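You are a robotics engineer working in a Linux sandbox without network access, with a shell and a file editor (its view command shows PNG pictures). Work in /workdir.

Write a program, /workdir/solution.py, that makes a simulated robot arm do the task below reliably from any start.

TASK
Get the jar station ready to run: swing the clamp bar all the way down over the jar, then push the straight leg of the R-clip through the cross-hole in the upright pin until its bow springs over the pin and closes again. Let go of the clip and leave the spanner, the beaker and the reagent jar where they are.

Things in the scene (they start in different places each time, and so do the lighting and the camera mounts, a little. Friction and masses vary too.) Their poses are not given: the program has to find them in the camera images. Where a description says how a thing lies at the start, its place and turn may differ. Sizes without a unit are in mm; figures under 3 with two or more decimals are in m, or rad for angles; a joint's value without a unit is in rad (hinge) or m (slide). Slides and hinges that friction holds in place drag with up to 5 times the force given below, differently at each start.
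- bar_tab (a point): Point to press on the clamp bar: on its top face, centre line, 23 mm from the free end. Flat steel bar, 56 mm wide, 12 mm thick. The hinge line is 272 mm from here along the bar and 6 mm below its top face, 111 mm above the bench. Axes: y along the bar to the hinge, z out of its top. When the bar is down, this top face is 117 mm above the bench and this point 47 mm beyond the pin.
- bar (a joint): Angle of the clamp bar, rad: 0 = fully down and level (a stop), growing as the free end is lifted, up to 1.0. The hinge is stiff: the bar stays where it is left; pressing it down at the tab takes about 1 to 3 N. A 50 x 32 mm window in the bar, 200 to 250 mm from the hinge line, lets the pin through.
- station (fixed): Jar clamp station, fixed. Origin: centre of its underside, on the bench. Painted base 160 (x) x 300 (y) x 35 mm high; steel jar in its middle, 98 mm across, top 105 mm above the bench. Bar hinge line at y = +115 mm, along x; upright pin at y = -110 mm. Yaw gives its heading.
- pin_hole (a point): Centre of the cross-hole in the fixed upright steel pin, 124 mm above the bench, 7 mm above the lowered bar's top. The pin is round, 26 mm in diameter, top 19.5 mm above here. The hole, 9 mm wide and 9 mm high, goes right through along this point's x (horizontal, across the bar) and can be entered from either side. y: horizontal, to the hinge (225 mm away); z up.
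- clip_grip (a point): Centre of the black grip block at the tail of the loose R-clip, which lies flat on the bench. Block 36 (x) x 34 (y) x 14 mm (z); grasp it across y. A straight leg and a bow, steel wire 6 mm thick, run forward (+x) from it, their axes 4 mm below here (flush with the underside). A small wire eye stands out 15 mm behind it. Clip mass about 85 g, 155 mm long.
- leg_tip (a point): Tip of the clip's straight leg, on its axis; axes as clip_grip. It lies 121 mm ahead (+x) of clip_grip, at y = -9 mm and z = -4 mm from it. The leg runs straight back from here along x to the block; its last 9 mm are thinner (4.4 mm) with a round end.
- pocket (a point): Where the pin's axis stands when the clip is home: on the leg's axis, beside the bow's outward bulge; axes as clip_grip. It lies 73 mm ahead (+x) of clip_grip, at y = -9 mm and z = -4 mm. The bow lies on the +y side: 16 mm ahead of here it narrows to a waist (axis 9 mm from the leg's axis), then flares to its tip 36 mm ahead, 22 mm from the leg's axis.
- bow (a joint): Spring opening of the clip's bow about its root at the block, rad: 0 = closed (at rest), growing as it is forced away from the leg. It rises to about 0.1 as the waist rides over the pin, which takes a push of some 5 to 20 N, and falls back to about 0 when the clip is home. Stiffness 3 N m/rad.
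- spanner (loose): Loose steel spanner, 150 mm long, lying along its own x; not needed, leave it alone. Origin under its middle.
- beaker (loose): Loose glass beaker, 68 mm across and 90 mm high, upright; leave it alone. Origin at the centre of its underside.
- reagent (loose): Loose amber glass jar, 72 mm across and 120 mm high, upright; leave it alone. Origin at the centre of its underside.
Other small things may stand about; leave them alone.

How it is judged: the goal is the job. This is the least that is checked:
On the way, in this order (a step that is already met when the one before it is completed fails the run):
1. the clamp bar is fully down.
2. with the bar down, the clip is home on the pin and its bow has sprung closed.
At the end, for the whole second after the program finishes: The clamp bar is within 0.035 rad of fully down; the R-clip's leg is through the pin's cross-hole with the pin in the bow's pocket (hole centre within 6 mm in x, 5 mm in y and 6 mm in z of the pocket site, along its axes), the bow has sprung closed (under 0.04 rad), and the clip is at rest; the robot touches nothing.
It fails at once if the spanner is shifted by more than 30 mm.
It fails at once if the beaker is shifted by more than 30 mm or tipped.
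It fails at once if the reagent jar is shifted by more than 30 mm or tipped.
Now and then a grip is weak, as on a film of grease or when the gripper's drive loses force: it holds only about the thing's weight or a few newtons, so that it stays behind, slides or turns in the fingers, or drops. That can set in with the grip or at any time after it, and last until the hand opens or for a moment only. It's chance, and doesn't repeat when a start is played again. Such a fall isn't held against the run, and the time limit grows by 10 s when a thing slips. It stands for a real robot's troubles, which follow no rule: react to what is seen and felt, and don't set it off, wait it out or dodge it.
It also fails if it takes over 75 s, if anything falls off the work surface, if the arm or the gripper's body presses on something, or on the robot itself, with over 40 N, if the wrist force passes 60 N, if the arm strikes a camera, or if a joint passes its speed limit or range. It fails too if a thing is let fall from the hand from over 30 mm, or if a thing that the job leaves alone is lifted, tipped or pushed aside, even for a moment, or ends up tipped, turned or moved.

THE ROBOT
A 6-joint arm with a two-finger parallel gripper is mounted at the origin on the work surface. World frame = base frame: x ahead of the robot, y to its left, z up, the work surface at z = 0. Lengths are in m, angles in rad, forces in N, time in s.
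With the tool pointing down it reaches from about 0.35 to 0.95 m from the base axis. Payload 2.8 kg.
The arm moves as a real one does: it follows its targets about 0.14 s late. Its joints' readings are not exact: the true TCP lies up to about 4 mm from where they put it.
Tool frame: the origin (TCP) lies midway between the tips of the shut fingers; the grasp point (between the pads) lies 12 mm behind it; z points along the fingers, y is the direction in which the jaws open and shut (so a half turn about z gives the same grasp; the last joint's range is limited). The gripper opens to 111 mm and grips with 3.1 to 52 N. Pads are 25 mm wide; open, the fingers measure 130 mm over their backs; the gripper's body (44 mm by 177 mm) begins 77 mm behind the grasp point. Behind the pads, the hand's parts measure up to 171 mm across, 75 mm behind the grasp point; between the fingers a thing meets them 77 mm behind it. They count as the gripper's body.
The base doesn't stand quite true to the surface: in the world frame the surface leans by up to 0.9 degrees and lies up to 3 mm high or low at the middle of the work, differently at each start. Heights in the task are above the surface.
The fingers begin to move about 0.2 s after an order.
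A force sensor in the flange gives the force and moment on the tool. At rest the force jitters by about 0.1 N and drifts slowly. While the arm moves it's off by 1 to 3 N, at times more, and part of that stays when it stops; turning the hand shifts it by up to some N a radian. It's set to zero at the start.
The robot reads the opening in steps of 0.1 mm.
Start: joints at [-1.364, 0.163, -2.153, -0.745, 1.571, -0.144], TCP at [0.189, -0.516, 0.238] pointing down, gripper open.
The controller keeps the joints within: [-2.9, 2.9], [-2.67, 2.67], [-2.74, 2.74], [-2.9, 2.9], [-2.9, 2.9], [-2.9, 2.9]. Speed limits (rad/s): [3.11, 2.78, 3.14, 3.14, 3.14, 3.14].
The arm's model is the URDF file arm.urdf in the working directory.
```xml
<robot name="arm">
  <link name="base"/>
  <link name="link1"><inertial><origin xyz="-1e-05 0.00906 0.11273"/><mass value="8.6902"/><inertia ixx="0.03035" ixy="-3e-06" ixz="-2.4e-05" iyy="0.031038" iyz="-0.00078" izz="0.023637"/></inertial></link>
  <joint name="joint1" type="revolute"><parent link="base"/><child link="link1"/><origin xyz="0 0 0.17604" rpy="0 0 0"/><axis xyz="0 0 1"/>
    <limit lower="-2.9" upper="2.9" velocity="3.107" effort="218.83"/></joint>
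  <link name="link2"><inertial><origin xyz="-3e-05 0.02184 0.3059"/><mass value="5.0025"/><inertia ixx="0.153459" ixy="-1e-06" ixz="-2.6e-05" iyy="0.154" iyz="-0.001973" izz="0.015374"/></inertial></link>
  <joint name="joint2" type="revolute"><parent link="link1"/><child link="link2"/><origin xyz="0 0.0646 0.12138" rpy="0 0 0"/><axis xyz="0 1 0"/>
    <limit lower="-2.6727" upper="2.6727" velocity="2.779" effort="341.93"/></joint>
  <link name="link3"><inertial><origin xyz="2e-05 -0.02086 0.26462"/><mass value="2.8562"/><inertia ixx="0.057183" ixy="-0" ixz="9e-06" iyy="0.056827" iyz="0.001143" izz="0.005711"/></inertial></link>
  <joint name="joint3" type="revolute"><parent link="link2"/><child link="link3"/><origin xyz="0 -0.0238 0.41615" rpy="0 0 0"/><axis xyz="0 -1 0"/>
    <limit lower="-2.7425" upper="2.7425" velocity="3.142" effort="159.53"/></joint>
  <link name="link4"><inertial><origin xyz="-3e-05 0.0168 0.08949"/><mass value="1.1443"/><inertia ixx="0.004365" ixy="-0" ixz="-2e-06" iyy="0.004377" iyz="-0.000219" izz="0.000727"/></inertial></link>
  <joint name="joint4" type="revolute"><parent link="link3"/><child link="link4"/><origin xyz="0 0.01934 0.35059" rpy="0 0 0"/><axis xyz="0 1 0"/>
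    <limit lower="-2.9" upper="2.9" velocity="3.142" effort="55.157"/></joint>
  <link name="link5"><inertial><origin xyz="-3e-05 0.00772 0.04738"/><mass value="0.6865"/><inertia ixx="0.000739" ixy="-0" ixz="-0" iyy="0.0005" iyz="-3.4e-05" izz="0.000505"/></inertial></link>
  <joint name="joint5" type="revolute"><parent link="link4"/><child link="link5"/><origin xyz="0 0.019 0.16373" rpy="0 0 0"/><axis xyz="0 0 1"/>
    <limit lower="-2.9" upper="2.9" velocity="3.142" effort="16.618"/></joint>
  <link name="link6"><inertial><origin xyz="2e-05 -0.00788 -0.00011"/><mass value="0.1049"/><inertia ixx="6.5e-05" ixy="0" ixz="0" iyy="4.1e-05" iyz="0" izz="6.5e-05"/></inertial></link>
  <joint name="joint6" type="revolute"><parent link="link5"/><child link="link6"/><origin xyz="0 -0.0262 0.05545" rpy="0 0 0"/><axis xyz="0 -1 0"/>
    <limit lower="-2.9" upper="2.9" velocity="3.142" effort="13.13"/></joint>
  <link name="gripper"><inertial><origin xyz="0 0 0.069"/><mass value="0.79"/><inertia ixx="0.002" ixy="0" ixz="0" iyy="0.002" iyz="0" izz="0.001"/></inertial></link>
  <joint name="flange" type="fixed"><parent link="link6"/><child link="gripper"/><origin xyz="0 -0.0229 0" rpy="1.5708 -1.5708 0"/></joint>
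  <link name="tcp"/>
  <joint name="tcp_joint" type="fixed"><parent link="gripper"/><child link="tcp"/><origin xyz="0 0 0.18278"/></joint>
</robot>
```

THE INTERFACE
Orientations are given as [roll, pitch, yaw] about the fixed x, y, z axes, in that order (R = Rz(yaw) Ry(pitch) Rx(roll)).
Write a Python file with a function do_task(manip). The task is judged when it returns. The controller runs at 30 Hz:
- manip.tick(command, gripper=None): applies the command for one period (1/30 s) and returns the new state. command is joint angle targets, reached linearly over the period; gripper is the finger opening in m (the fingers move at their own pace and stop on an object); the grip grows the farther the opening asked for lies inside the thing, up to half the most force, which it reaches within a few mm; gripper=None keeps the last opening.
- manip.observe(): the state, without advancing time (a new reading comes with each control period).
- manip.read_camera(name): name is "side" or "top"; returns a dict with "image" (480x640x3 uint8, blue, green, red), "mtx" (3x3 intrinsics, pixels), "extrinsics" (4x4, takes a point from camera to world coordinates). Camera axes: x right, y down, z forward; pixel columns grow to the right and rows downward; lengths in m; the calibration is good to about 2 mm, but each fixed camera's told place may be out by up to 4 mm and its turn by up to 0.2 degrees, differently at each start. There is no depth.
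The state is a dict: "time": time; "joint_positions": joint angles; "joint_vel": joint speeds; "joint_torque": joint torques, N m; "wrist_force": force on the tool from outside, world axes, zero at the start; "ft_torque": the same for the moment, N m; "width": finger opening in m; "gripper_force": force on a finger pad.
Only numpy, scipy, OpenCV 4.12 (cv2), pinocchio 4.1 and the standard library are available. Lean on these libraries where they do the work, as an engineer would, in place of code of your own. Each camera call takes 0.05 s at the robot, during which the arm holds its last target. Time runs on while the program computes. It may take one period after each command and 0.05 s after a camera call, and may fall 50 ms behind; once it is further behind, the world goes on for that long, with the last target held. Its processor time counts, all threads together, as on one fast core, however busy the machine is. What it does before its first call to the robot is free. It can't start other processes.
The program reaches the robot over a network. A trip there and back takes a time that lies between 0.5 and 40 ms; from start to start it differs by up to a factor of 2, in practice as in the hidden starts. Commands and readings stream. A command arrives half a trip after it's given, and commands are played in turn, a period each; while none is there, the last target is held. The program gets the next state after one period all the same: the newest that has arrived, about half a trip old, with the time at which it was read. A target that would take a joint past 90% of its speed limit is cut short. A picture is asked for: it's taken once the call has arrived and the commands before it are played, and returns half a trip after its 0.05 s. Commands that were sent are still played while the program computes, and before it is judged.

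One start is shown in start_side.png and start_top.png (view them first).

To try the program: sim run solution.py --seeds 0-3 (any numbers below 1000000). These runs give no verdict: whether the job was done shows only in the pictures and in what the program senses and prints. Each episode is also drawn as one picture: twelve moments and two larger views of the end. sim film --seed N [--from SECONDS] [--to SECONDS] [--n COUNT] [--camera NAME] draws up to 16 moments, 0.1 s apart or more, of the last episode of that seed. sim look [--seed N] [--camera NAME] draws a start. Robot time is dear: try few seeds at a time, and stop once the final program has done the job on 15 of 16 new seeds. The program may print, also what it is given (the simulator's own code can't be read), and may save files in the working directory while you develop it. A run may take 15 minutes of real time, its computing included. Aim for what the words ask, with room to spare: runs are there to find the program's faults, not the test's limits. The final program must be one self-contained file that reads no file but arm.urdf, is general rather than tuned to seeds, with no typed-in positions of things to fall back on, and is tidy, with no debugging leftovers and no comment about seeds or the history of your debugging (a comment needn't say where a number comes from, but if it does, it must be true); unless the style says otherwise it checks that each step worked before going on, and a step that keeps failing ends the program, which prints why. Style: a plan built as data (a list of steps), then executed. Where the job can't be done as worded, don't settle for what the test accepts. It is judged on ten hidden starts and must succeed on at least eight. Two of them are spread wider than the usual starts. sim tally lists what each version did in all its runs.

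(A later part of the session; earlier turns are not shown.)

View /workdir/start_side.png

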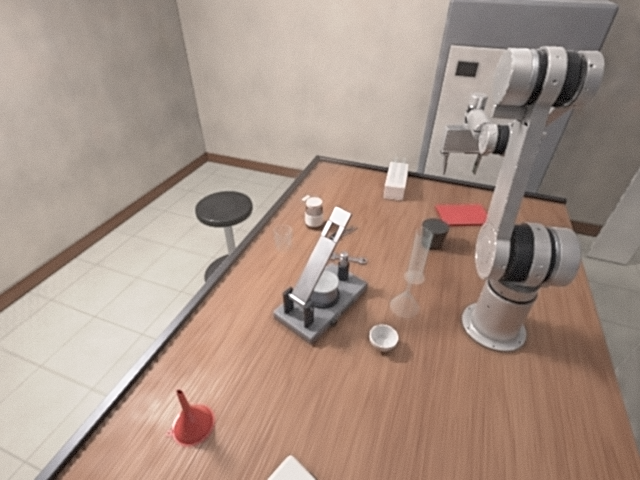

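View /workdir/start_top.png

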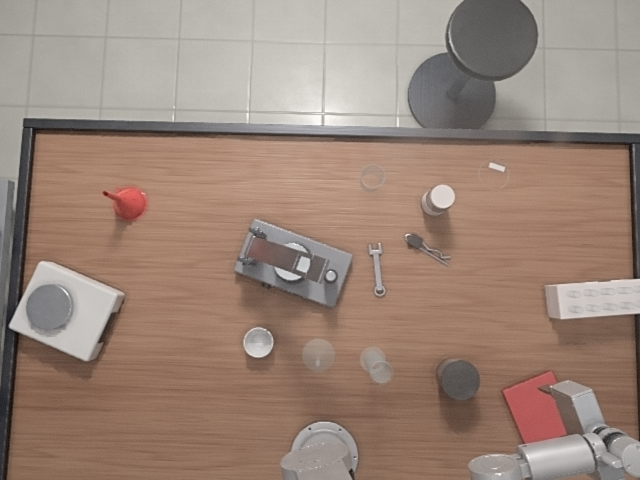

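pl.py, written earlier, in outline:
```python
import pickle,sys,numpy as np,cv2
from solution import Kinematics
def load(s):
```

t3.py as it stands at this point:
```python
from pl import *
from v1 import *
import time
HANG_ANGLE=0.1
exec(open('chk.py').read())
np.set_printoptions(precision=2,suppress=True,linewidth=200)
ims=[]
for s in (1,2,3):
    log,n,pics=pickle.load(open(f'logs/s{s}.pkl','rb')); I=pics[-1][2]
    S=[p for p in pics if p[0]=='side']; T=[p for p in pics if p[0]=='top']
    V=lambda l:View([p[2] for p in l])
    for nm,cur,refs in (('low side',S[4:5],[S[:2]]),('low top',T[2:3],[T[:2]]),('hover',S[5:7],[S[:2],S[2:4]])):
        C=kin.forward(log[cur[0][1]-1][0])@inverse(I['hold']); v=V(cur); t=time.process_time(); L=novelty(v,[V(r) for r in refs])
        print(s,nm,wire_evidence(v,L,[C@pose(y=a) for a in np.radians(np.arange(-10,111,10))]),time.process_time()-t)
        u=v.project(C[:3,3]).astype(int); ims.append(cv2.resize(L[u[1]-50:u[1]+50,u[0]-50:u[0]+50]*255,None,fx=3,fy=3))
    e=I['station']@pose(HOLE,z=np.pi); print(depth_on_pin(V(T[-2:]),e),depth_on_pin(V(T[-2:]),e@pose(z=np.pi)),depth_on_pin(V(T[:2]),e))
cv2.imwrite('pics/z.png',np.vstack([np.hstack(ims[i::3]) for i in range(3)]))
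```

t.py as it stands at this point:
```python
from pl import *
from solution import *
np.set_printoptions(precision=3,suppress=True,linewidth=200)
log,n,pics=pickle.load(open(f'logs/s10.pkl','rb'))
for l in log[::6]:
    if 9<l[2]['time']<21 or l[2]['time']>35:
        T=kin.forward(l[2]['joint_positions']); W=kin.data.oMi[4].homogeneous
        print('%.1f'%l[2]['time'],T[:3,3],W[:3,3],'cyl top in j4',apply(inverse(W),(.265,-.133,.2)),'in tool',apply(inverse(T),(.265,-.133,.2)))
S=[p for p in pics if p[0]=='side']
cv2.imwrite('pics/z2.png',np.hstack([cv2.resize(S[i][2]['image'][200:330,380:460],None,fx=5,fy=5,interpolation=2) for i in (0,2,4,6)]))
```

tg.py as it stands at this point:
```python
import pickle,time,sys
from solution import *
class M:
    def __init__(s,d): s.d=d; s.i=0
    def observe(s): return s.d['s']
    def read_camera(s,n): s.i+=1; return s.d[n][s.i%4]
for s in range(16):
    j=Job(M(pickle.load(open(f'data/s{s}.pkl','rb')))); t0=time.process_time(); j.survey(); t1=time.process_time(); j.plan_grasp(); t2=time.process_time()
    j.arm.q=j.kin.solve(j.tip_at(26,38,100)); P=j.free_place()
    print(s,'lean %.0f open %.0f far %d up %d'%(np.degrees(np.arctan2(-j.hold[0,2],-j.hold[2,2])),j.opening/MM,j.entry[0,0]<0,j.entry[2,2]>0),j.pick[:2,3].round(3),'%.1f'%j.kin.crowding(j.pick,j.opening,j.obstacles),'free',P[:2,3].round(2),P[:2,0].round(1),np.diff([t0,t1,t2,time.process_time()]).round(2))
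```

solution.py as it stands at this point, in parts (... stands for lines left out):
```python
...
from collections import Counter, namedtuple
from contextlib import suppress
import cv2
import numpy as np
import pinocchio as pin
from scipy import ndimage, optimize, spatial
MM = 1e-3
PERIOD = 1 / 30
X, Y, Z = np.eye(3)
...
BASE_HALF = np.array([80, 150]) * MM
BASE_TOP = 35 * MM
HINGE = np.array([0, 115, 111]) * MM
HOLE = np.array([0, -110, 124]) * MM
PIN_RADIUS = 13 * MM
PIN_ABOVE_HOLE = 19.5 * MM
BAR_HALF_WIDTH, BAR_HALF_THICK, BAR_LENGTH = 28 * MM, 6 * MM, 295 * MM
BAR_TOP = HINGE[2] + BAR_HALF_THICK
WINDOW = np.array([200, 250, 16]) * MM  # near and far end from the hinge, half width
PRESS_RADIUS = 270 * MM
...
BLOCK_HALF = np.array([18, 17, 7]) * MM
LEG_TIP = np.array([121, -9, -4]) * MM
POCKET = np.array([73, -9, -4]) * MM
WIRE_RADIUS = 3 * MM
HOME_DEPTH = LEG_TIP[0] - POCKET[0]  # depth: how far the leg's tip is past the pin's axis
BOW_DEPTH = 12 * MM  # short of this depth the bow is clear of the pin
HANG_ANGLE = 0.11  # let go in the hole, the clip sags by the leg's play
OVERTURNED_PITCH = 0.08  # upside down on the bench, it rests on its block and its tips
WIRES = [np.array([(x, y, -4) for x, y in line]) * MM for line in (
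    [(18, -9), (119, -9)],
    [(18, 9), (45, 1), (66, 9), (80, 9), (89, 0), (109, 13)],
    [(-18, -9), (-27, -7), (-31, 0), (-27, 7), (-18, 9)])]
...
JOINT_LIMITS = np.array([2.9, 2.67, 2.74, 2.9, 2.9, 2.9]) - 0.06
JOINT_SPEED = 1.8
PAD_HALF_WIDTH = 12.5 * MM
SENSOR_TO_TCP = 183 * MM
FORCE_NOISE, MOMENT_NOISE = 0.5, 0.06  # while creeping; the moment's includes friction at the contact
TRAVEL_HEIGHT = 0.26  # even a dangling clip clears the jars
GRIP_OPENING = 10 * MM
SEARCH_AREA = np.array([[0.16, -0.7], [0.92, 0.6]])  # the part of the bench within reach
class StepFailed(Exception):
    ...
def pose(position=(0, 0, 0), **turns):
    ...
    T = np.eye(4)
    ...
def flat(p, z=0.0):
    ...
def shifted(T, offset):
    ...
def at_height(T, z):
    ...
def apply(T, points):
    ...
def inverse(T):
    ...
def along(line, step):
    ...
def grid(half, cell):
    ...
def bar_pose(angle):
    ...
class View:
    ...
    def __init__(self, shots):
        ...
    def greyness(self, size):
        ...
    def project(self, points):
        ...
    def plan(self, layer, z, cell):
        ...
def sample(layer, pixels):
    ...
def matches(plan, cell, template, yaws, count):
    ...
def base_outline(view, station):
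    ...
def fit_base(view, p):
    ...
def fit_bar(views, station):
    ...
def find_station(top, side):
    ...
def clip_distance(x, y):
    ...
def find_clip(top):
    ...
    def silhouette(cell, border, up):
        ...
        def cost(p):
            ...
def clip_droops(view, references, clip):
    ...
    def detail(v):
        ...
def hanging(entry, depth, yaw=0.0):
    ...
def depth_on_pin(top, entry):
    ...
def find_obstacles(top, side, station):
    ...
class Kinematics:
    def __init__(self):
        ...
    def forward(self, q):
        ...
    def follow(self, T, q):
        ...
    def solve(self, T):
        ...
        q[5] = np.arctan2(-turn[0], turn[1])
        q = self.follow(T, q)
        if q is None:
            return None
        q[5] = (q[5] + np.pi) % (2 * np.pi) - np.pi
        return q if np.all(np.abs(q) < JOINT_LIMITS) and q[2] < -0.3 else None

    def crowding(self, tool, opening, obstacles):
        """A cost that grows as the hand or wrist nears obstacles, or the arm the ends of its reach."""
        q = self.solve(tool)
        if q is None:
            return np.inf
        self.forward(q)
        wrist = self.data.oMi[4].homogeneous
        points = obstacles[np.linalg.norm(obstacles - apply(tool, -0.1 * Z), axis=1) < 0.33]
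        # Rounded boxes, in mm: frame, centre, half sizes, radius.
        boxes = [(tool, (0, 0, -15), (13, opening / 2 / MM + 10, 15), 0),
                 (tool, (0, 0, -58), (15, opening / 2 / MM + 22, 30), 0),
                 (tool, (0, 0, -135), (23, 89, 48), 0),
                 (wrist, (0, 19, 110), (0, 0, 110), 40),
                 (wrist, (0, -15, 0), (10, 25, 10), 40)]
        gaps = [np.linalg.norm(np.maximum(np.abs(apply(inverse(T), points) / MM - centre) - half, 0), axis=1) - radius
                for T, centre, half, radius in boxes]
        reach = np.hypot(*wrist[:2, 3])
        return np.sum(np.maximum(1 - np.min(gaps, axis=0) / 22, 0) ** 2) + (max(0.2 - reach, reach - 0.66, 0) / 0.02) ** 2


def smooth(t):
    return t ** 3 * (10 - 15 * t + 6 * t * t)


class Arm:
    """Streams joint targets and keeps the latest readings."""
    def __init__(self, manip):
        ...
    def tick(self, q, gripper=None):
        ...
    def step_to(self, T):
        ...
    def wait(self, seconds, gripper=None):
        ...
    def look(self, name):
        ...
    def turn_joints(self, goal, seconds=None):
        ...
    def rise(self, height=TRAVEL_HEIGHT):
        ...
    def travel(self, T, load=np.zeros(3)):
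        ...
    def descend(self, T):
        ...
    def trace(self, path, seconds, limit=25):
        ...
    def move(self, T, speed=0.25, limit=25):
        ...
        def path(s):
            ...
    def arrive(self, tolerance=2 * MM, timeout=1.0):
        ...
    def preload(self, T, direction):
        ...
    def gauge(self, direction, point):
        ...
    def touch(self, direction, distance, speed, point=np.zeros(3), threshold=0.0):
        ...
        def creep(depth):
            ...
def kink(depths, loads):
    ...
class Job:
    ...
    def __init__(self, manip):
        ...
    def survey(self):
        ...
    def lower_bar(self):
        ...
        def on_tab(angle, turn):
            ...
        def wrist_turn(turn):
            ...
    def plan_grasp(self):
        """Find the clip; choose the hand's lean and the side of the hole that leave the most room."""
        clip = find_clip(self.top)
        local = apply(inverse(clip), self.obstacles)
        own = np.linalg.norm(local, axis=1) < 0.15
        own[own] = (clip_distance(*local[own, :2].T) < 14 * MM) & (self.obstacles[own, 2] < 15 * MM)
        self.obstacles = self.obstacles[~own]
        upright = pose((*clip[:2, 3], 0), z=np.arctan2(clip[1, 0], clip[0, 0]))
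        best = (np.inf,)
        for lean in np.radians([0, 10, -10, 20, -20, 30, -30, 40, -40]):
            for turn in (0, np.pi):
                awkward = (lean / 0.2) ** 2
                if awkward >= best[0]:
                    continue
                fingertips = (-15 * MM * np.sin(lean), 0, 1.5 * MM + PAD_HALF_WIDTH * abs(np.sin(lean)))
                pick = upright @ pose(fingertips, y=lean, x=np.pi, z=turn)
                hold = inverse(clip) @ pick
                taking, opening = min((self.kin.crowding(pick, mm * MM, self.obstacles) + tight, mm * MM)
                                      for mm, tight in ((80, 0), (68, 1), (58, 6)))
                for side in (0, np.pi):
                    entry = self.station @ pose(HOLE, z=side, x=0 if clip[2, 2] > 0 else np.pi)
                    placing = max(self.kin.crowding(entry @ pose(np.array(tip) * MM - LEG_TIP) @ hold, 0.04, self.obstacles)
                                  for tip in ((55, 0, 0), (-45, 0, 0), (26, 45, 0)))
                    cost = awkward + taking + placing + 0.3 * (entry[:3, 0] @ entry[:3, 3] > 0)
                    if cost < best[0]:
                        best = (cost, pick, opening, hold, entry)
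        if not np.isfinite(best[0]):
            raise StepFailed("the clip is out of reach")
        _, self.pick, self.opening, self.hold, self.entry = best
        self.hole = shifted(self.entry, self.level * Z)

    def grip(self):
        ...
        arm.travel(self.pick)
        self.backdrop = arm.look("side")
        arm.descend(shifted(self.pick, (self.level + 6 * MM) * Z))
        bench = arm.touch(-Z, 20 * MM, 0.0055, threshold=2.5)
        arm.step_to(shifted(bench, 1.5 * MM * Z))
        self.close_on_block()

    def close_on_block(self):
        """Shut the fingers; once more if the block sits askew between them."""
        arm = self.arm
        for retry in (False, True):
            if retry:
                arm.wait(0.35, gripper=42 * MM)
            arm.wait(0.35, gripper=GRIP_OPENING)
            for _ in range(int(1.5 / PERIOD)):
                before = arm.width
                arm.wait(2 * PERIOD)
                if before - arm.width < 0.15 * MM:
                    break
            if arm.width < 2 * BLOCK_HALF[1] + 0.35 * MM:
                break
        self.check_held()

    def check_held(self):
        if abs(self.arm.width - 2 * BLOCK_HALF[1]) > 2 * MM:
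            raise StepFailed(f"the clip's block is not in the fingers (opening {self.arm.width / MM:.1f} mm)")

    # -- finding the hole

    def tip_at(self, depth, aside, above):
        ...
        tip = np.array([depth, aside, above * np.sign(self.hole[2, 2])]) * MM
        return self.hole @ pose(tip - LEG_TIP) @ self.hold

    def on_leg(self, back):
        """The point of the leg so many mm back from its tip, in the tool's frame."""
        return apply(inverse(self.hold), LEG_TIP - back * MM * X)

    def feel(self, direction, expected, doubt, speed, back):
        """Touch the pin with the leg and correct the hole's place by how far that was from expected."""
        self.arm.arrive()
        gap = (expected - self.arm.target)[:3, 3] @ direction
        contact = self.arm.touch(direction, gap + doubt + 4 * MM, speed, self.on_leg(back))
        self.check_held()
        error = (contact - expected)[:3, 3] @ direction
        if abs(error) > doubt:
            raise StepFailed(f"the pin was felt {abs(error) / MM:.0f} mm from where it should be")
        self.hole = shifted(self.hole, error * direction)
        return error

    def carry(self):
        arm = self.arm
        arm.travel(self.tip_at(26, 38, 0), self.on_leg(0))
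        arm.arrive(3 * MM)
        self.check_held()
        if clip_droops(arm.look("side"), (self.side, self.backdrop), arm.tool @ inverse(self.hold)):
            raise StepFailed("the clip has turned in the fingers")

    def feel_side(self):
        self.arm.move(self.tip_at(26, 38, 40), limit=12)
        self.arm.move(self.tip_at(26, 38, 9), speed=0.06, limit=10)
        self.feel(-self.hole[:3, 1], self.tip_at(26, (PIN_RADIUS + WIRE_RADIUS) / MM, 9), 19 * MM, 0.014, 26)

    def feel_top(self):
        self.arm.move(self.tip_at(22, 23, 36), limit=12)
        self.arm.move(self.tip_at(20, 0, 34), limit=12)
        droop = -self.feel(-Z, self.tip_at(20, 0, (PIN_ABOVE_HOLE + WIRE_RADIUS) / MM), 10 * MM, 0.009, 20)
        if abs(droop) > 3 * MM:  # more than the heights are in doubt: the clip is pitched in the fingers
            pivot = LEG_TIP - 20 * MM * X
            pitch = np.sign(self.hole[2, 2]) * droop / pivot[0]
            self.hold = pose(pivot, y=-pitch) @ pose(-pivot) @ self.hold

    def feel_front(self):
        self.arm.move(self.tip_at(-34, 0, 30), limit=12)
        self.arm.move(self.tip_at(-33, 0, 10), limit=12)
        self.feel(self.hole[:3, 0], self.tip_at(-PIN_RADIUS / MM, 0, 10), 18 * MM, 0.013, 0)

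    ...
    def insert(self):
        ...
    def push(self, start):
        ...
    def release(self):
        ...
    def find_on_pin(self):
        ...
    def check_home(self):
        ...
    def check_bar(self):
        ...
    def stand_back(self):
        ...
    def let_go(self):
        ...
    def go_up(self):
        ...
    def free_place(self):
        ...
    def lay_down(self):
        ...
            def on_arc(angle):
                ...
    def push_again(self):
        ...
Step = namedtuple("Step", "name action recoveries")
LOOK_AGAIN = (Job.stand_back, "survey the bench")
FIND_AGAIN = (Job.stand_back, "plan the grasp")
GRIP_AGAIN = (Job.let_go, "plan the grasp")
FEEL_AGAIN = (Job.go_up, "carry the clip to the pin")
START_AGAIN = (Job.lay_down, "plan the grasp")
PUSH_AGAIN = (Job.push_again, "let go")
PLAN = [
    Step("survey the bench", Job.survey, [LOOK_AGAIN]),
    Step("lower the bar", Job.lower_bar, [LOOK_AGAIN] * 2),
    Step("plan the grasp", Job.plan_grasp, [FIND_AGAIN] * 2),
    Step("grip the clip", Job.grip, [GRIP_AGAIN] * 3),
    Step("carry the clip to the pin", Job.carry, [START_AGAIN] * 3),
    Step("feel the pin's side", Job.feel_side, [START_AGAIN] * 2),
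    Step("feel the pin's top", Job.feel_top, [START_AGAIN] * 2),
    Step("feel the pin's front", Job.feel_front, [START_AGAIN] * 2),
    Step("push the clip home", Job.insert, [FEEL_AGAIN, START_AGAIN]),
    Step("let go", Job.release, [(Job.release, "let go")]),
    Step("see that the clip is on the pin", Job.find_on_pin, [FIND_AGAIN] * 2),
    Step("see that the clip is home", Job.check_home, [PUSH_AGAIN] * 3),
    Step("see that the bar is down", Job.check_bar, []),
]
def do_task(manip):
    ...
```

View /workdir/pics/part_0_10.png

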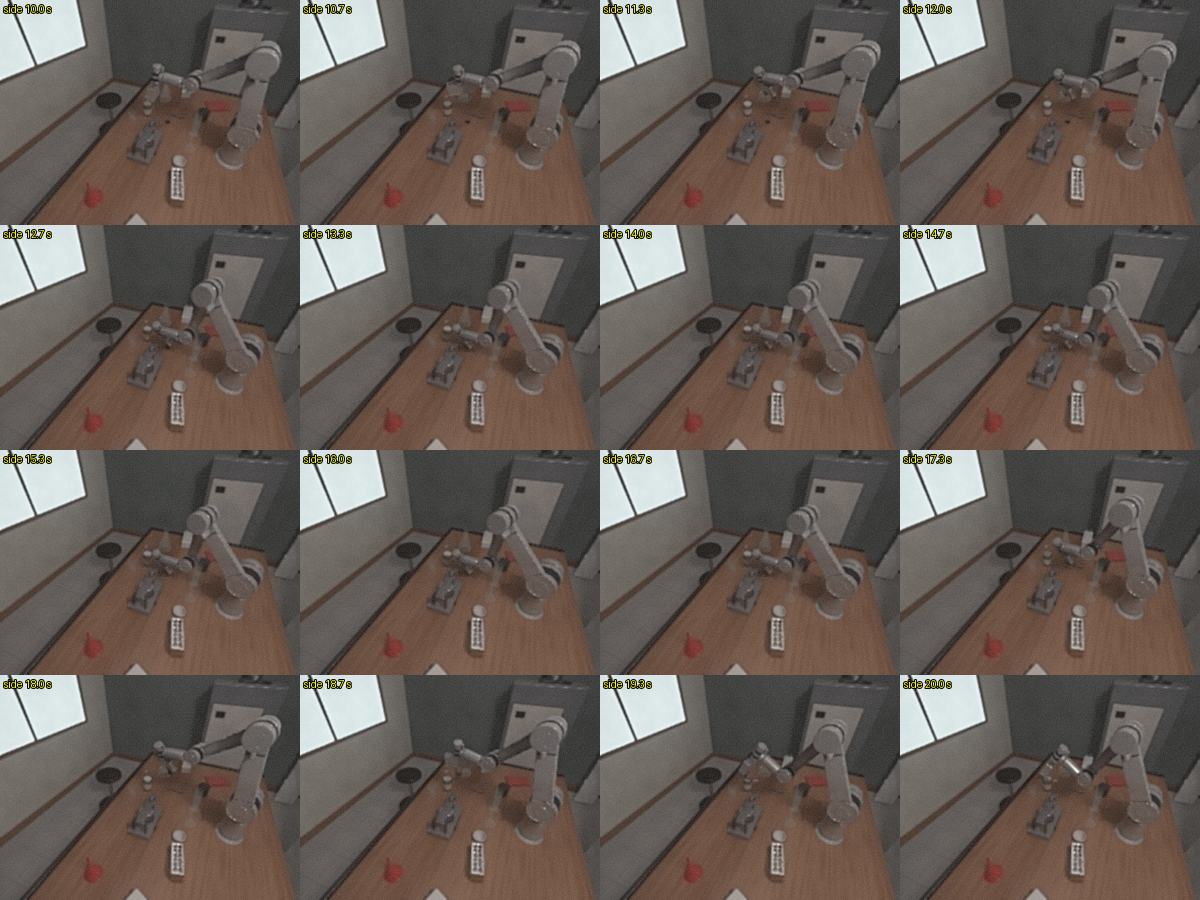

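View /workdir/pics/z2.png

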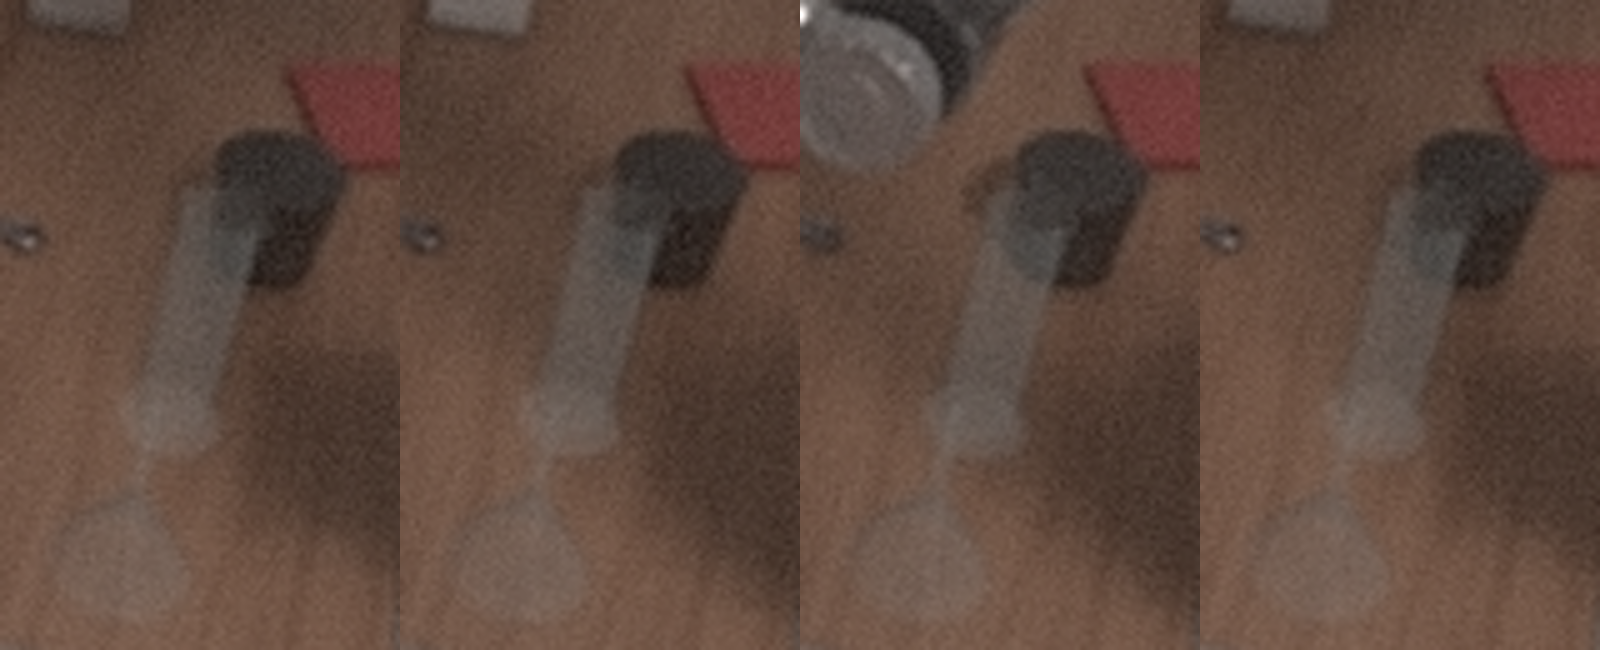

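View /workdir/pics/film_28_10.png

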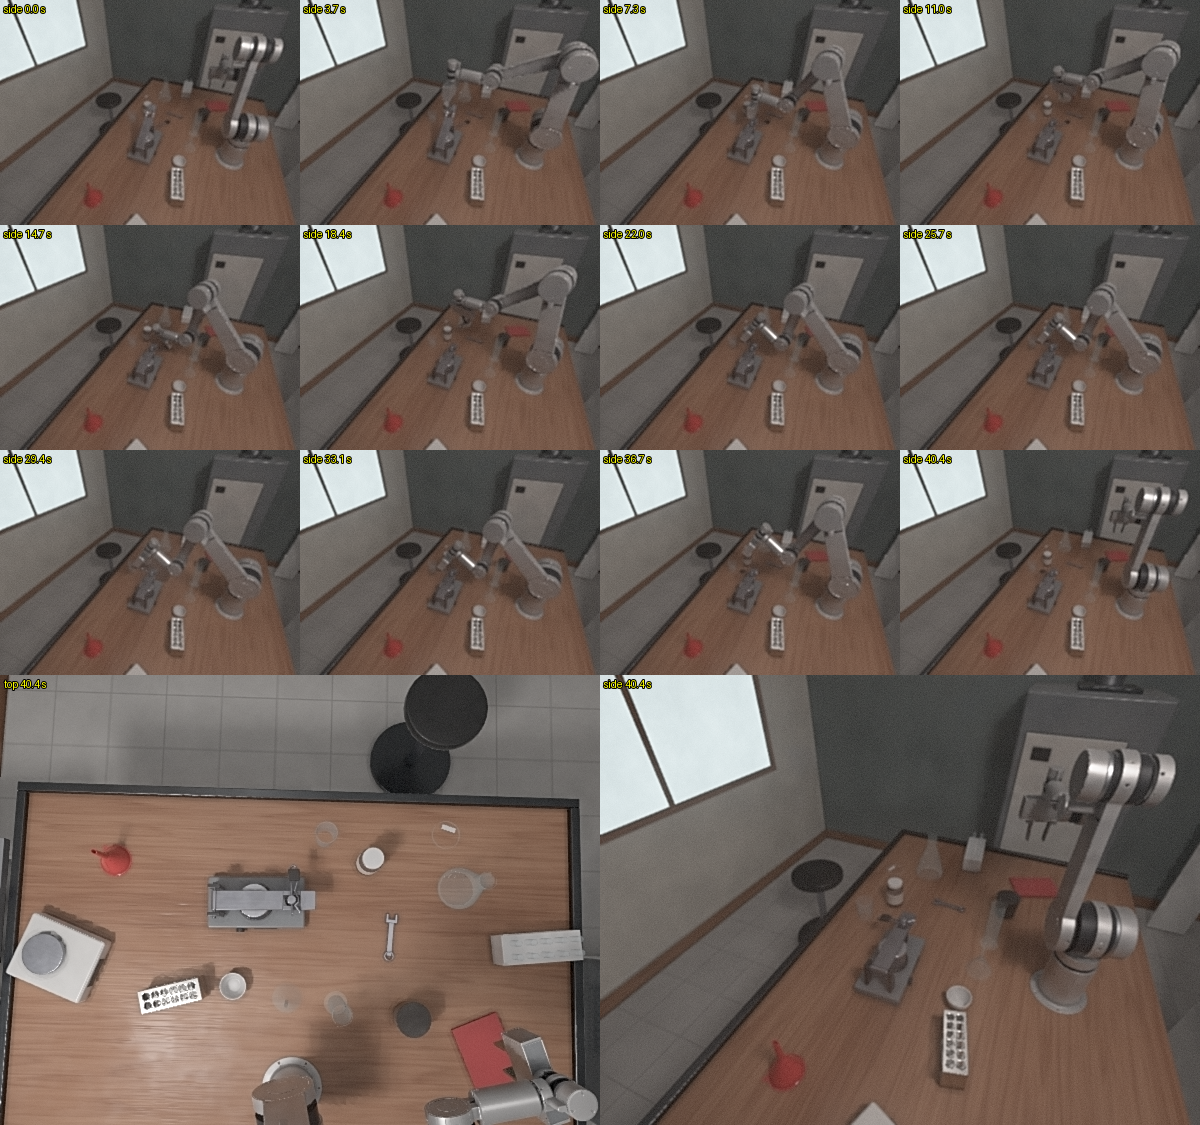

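```bash
cd /workdir; cat > t.py <<'E'
from pl import *
from solution import *
row=[]
for s,i in ((2,4),(3,2)):
    log,n,pics=pickle.load(open(f'logs/s{s}.pkl','rb')); p=[p for p in pics if p[0]=='top'][i]
    kin.forward(log[p[1]-1][2]['joint_positions']); W=kin.data.oMi[4].homogeneous; v=View([p[2]])
    Y_,Z_=np.meshgrid(np.arange(-160,140,1/3),np.arange(-100,270,1/3)); uv=v.project(apply(W,np.stack([0*Y_,Y_,Z_],-1)*MM)).astype(np.float32)
    im=cv2.remap(p[2]['image'],uv[...,0],uv[...,1],cv2.INTER_CUBIC)
    for y in range(-160,140,20): cv2.line(im,((y+160)*3,0),((y+160)*3,1110),(0,200,0)); cv2.putText(im,str(y),((y+160)*3,15),0,.5,(0,0,255))
    for z in range(-100,270,20): cv2.line(im,(0,(z+100)*3),(900,(z+100)*3),(0,200,0)); cv2.putText(im,str(z),(0,(z+100)*3),0,.5,(0,0,255))
    row.append(im)
cv2.imwrite('pics/z2.png',np.hstack(row))
E
python3 t.py
```

View /workdir/pics/z2.png

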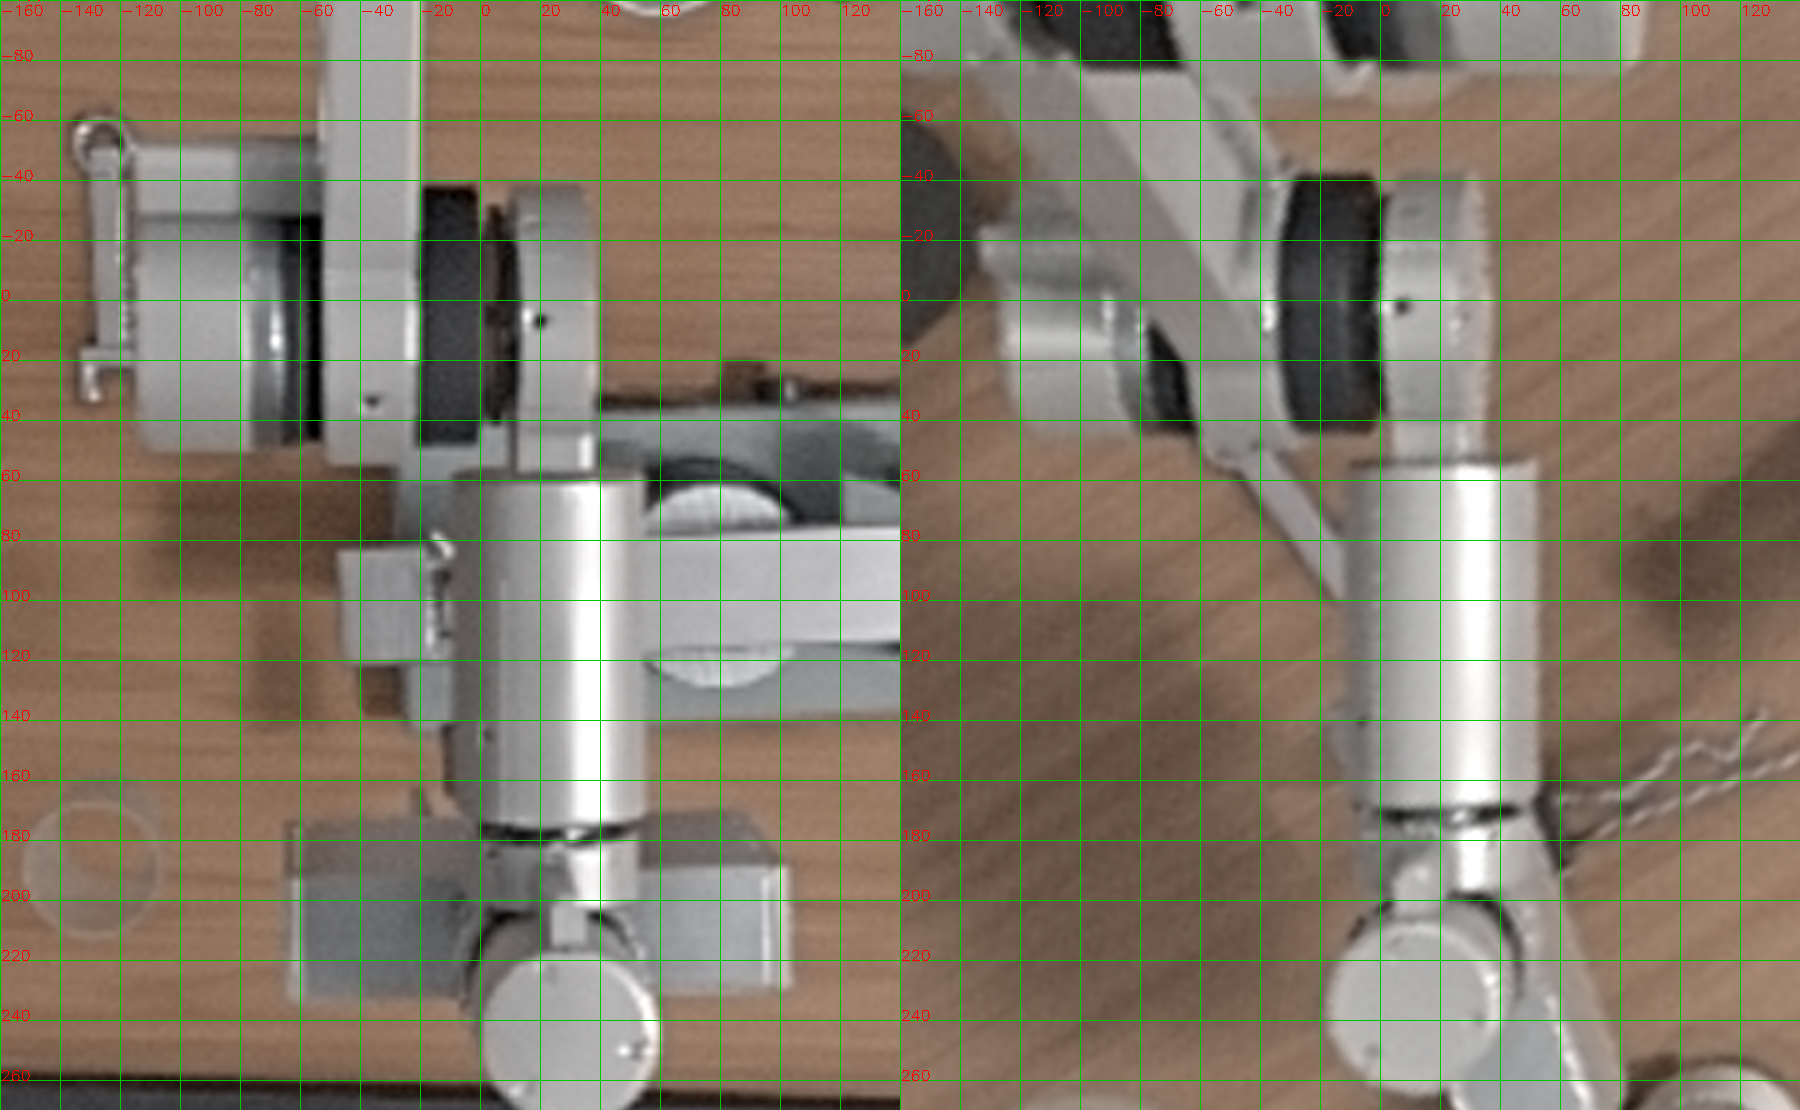

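```bash
cd /workdir; python3 - <<'E'
s=open('solution.py').read()
a=s.index("    def crowding("); b=s.index("def smooth(")
s=s[:a]+'''    def gaps(self, q, opening, obstacles):
        """The distances in mm from nearby obstacle points to the hand, the wrist and the forearm."""
        tool = self.forward(q)
        forearm, wrist = self.data.oMi[3].homogeneous, self.data.oMi[4].homogeneous
        points = obstacles[np.linalg.norm(obstacles - (tool + wrist)[:3, 3] / 2, axis=1) < 0.33]

        def box(frame, centre, half):
            return np.linalg.norm(np.maximum(np.abs(apply(inverse(frame), points) / MM - centre) - half, 0), axis=1)

        x, y, z = apply(inverse(wrist), points).T / MM
        return np.min([box(tool, (0, 0, -15), (13, opening / 2 / MM + 10, 15)),  # fingertips
                       box(tool, (0, 0, -58), (15, opening / 2 / MM + 22, 30)),  # finger roots
                       box(tool, (0, 0, -135), (23, 89, 48)),  # gripper body
                       box(wrist, (0, 19, 150), (33, 33, 105)),  # wrist tube
                       box(forearm, (0, -17, 200), (48, 17, 150)),
                       np.hypot(np.maximum(np.hypot(x, z) - 52, 0), np.maximum(np.abs(y + 42) - 82, 0))],  # joint 4's drum
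                      axis=0)

    def crowding(self, tool, opening, obstacles):
        """A cost that grows as the arm nears obstacles or the ends of its reach."""
        q = self.solve(tool)
        if q is None:
            return np.inf
        nearness = np.maximum(1 - self.gaps(q, opening, obstacles) / 25, 0)
        reach = np.hypot(*self.data.oMi[4].translation[:2])
        return 4 * np.sum(nearness ** 3) + (max(0.2 - reach, reach - 0.66, 0) / 0.02) ** 2


'''+s[b:]
a=s.index("    def close_on_block"); b=s.index("    def check_held")
s=s[:a]+'''    def close_on_block(self):
        arm = self.arm
        arm.wait(0.35, gripper=GRIP_OPENING)
        for _ in range(20):
            before = arm.width
            arm.wait(2 * PERIOD)
            if before - arm.width < 0.15 * MM:
                break
        self.check_held()

'''+s[b:]
a=s.index("    def feel_side"); b=s.index("    def feel_top")
s=s[:a]+'''    def feel_side(self):
        beside = (PIN_RADIUS + WIRE_RADIUS) / MM
        self.arm.move(self.tip_at(28, 42, 40), limit=12)
        self.arm.move(self.tip_at(28, 42, 9), speed=0.06, limit=10)
        self.feel(-self.hole[:3, 1], self.tip_at(28, beside, 9), 23 * MM, 0.015, 28)
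        if self.arm.width > 2 * BLOCK_HALF[1] + 0.1 * MM:
            # Friction has locked the block askew between the pads; a touch further back gives the leg's true heading.
            self.arm.move(self.tip_at(58, beside + 6, 9), limit=12)
            error = self.feel(-self.hole[:3, 1], self.tip_at(58, beside, 9), 5 * MM, 0.012, 58)
            self.turn_hold(58, z=-error / (30 * MM))

'''+s[b:]
s=s.replace('''            pivot = LEG_TIP - 20 * MM * X
            pitch = np.sign(self.hole[2, 2]) * droop / pivot[0]
            self.hold = pose(pivot, y=-pitch) @ pose(-pivot) @ self.hold
''','''            self.turn_hold(20, y=np.sign(self.hole[2, 2]) * droop / (LEG_TIP[0] - 20 * MM))
''')
s=s.replace('''    def feel(self, direction''','''    def turn_hold(self, back, **turn):
        """Note that the clip lies turned in the hand, about the point so many mm back from its tip."""
        pivot = LEG_TIP - back * MM * X
        self.hold = pose(pivot) @ inverse(pose(pivot, **turn)) @ self.hold

    def feel(self, direction''')
s=s.replace("self.tip_at(26, 38, 0), self.on_leg","self.tip_at(28, 42, 0), self.on_leg").replace("((55, 0, 0), (-45, 0, 0), (26, 45, 0))","((55, 0, 0), (-50, 0, 0), (28, 45, 0))")
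s=s.replace("self.tip_at(-34, 0, 30)","self.tip_at(-39, 0, 30)").replace("self.tip_at(-33, 0, 10)","self.tip_at(-38, 0, 10)").replace("18 * MM, 0.013, 0)","23 * MM, 0.015, 0)")
s=s.replace("self.tip_at(22, 23, 36)","self.tip_at(24, 23, 36)").replace("self.tip_at(20, 0, 34)","self.tip_at(22, 0, 34)").replace("self.tip_at(20, 0, (PIN","self.tip_at(22, 0, (PIN").replace("10 * MM, 0.009, 20)","10 * MM, 0.009, 22)").replace("self.turn_hold(20, y=np.sign(self.hole[2, 2]) * droop / (LEG_TIP[0] - 20 * MM))","self.turn_hold(22, y=np.sign(self.hole[2, 2]) * droop / (LEG_TIP[0] - 22 * MM))")
open('solution.py','w').write(s)
E
cat > tg.py <<'E'
import pickle,time,sys
import solution
from solution import *
class M:
    def __init__(s,d): s.d=d; s.i=0
    def observe(s): return s.d['s']
    def read_camera(s,n): s.i+=1; return s.d[n][s.i%4]
def rep(j):
    g=lambda T,o:j.kin.gaps(j.kin.solve(T),o,j.obstacles).min(initial=99)
    return np.degrees(np.arctan2(-j.hold[0,2],-j.hold[2,2])),j.opening/MM,j.entry[0,0]<0,g(j.pick,j.opening),min(g(j.tip_at(*t),.04) for t in ((48,0,0),(-38,0,0),(28,42,9)))
J=[]
for s in range(16):
    j=Job(M(pickle.load(open(f'data/s{s}.pkl','rb')))); j.survey(); t1=time.process_time(); j.plan_grasp(); t2=time.process_time(); J.append(j)
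    O=j.obstacles; c=O[(np.hypot(O[:,0]-.265,O[:,1]+.133)<.05)&(O[:,2]>.195)]
    print(s,'lean %.0f open %.0f far %d gap pick %.0f put %.0f'%rep(j),j.pick[:2,3].round(3),'cyl',len(c),(c.min(0).round(3),c.max(0).round(3)) if len(c) else '','%.2f'%(t2-t1))
rng=np.random.default_rng(0)
if len(sys.argv)>1:
  for i in range(150):
    j=J[rng.choice([0,3,5,6,8,9,10,11,12,13,15])]
    C=flat((rng.uniform(.41,.68),rng.uniform(-.38,0),rng.uniform(-3.14,3.14)),.007)
    if spatial.cKDTree(j.obstacles[:,:2]).query(apply(C,[(x,0,0) for x in (-.03,0,.04,.08,.12)])[:,:2])[0].min()<.04: continue
    solution.find_clip=lambda t:C; j.plan_grasp(); r=rep(j)
    if min(r[3:])<14 or abs(r[0])>35: print(J.index(j),C[:2,3].round(2),'%.0f'%np.degrees(np.arctan2(C[1,0],C[0,0])),'lean %.0f open %.0f far %d gap pick %.0f put %.0f'%r)
    else: print('.',end='')
E
python3 tg.py mc
```

```text
0 lean -0 open 80 far 1 gap pick 35 put 33 [ 0.642 -0.097] cyl 170 (array([ 0.238, -0.16 ,  0.2  ]), array([ 0.28 , -0.094,  0.22 ])) 0.30
1 lean -10 open 80 far 0 gap pick 27 put 28 [ 0.483 -0.367] cyl 0  0.48
2 lean -0 open 80 far 1 gap pick 55 put 32 [ 0.438 -0.245] cyl 0  0.47
3 lean -0 open 80 far 1 gap pick 23 put 34 [ 0.571 -0.26 ] cyl 156 (array([ 0.238, -0.16 ,  0.2  ]), array([ 0.28, -0.1 ,  0.22])) 0.49
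4 lean -0 open 80 far 1 gap pick 20 put 32 [ 0.423 -0.16 ] cyl 0  0.39
5 lean -10 open 80 far 1 gap pick 20 put 32 [ 0.643 -0.04 ] cyl 204 (array([ 0.238, -0.16 ,  0.2  ]), array([ 0.286, -0.094,  0.22 ])) 0.55
6 lean 20 open 80 far 0 gap pick 46 put 32 [ 0.45  -0.237] cyl 214 (array([ 0.238, -0.16 ,  0.2  ]), array([ 0.286, -0.1  ,  0.22 ])) 0.66
7 lean 0 open 80 far 1 gap pick 59 put 32 [ 0.566 -0.336] cyl 0  0.40
8 lean 20 open 80 far 0 gap pick 7 put 28 [ 0.439 -0.068] cyl 158 (array([ 0.238, -0.16 ,  0.2  ]), array([ 0.28 , -0.094,  0.22 ])) 0.71
9 lean -0 open 80 far 1 gap pick 12 put 33 [ 0.57  -0.191] cyl 173 (array([ 0.244, -0.154,  0.2  ]), array([ 0.286, -0.094,  0.22 ])) 0.69
10 lean 40 open 80 far 0 gap pick 13 put 27 [ 0.493 -0.19 ] cyl 185 (array([ 0.238, -0.16 ,  0.2  ]), array([ 0.286, -0.094,  0.22 ])) 1.00
11 lean -0 open 80 far 1 gap pick 55 put 32 [0.62  0.032] cyl 219 (array([ 0.238, -0.154,  0.2  ]), array([ 0.286, -0.094,  0.22 ])) 0.33
12 lean -20 open 80 far 0 gap pick 11 put 2 [ 0.465 -0.266] cyl 164 (array([ 0.238, -0.154,  0.2  ]), array([ 0.28 , -0.088,  0.22 ])) 0.88
13 lean -0 open 80 far 1 gap pick 31 put 32 [ 0.656 -0.124] cyl 169 (array([ 0.238, -0.16 ,  0.2  ]), array([ 0.28 , -0.094,  0.22 ])) 0.32
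14 lean 20 open 80 far 1 gap pick 8 put 37 [ 0.684 -0.218] cyl 0  0.67
15 lean -10 open 80 far 1 gap pick 23 put 31 [ 0.53  -0.202] cyl 110 (array([ 0.238, -0.154,  0.2  ]), array([ 0.274, -0.094,  0.22 ])) 0.50
.11 [ 0.63 -0.03] 38 lean -10 open 80 far 1 gap pick 14 put 31
12 [ 0.49 -0.22] -170 lean -10 open 80 far 0 gap pick 6 put 26
....8 [ 0.62 -0.29] 135 lean 30 open 58 far 1 gap pick 6 put 15
10 [ 0.49 -0.12] -108 lean -30 open 80 far 1 gap pick 0 put 34
....9 [ 0.61 -0.15] -170 lean -0 open 80 far 1 gap pick 8 put 33
.11 [ 0.66 -0.35] 123 lean -10 open 80 far 1 gap pick 0 put 31
...6 [ 0.64 -0.36] -43 lean -0 open 58 far 0 gap pick 0 put 30
..10 [ 0.57 -0.15] 166 lean -20 open 80 far 1 gap pick 14 put 33
....9 [ 0.57 -0.31] 111 lean -20 open 68 far 1 gap pick 0 put 30
12 [ 0.47 -0.24] -30 lean 10 open 80 far 0 gap pick 13 put 27
.11 [ 0.52 -0.01] 171 lean -10 open 80 far 1 gap pick 13 put 31
...15 [ 0.61 -0.21] 32 lean -30 open 58 far 1 gap pick 3 put 31
3 [ 0.64 -0.17] -6 lean 0 open 80 far 0 gap pick 11 put 27
..6 [ 0.42 -0.32] 138 lean -10 open 80 far 1 gap pick 14 put 33
.11 [ 0.61 -0.35] -27 lean -0 open 80 far 0 gap pick 11 put 26
.............
```

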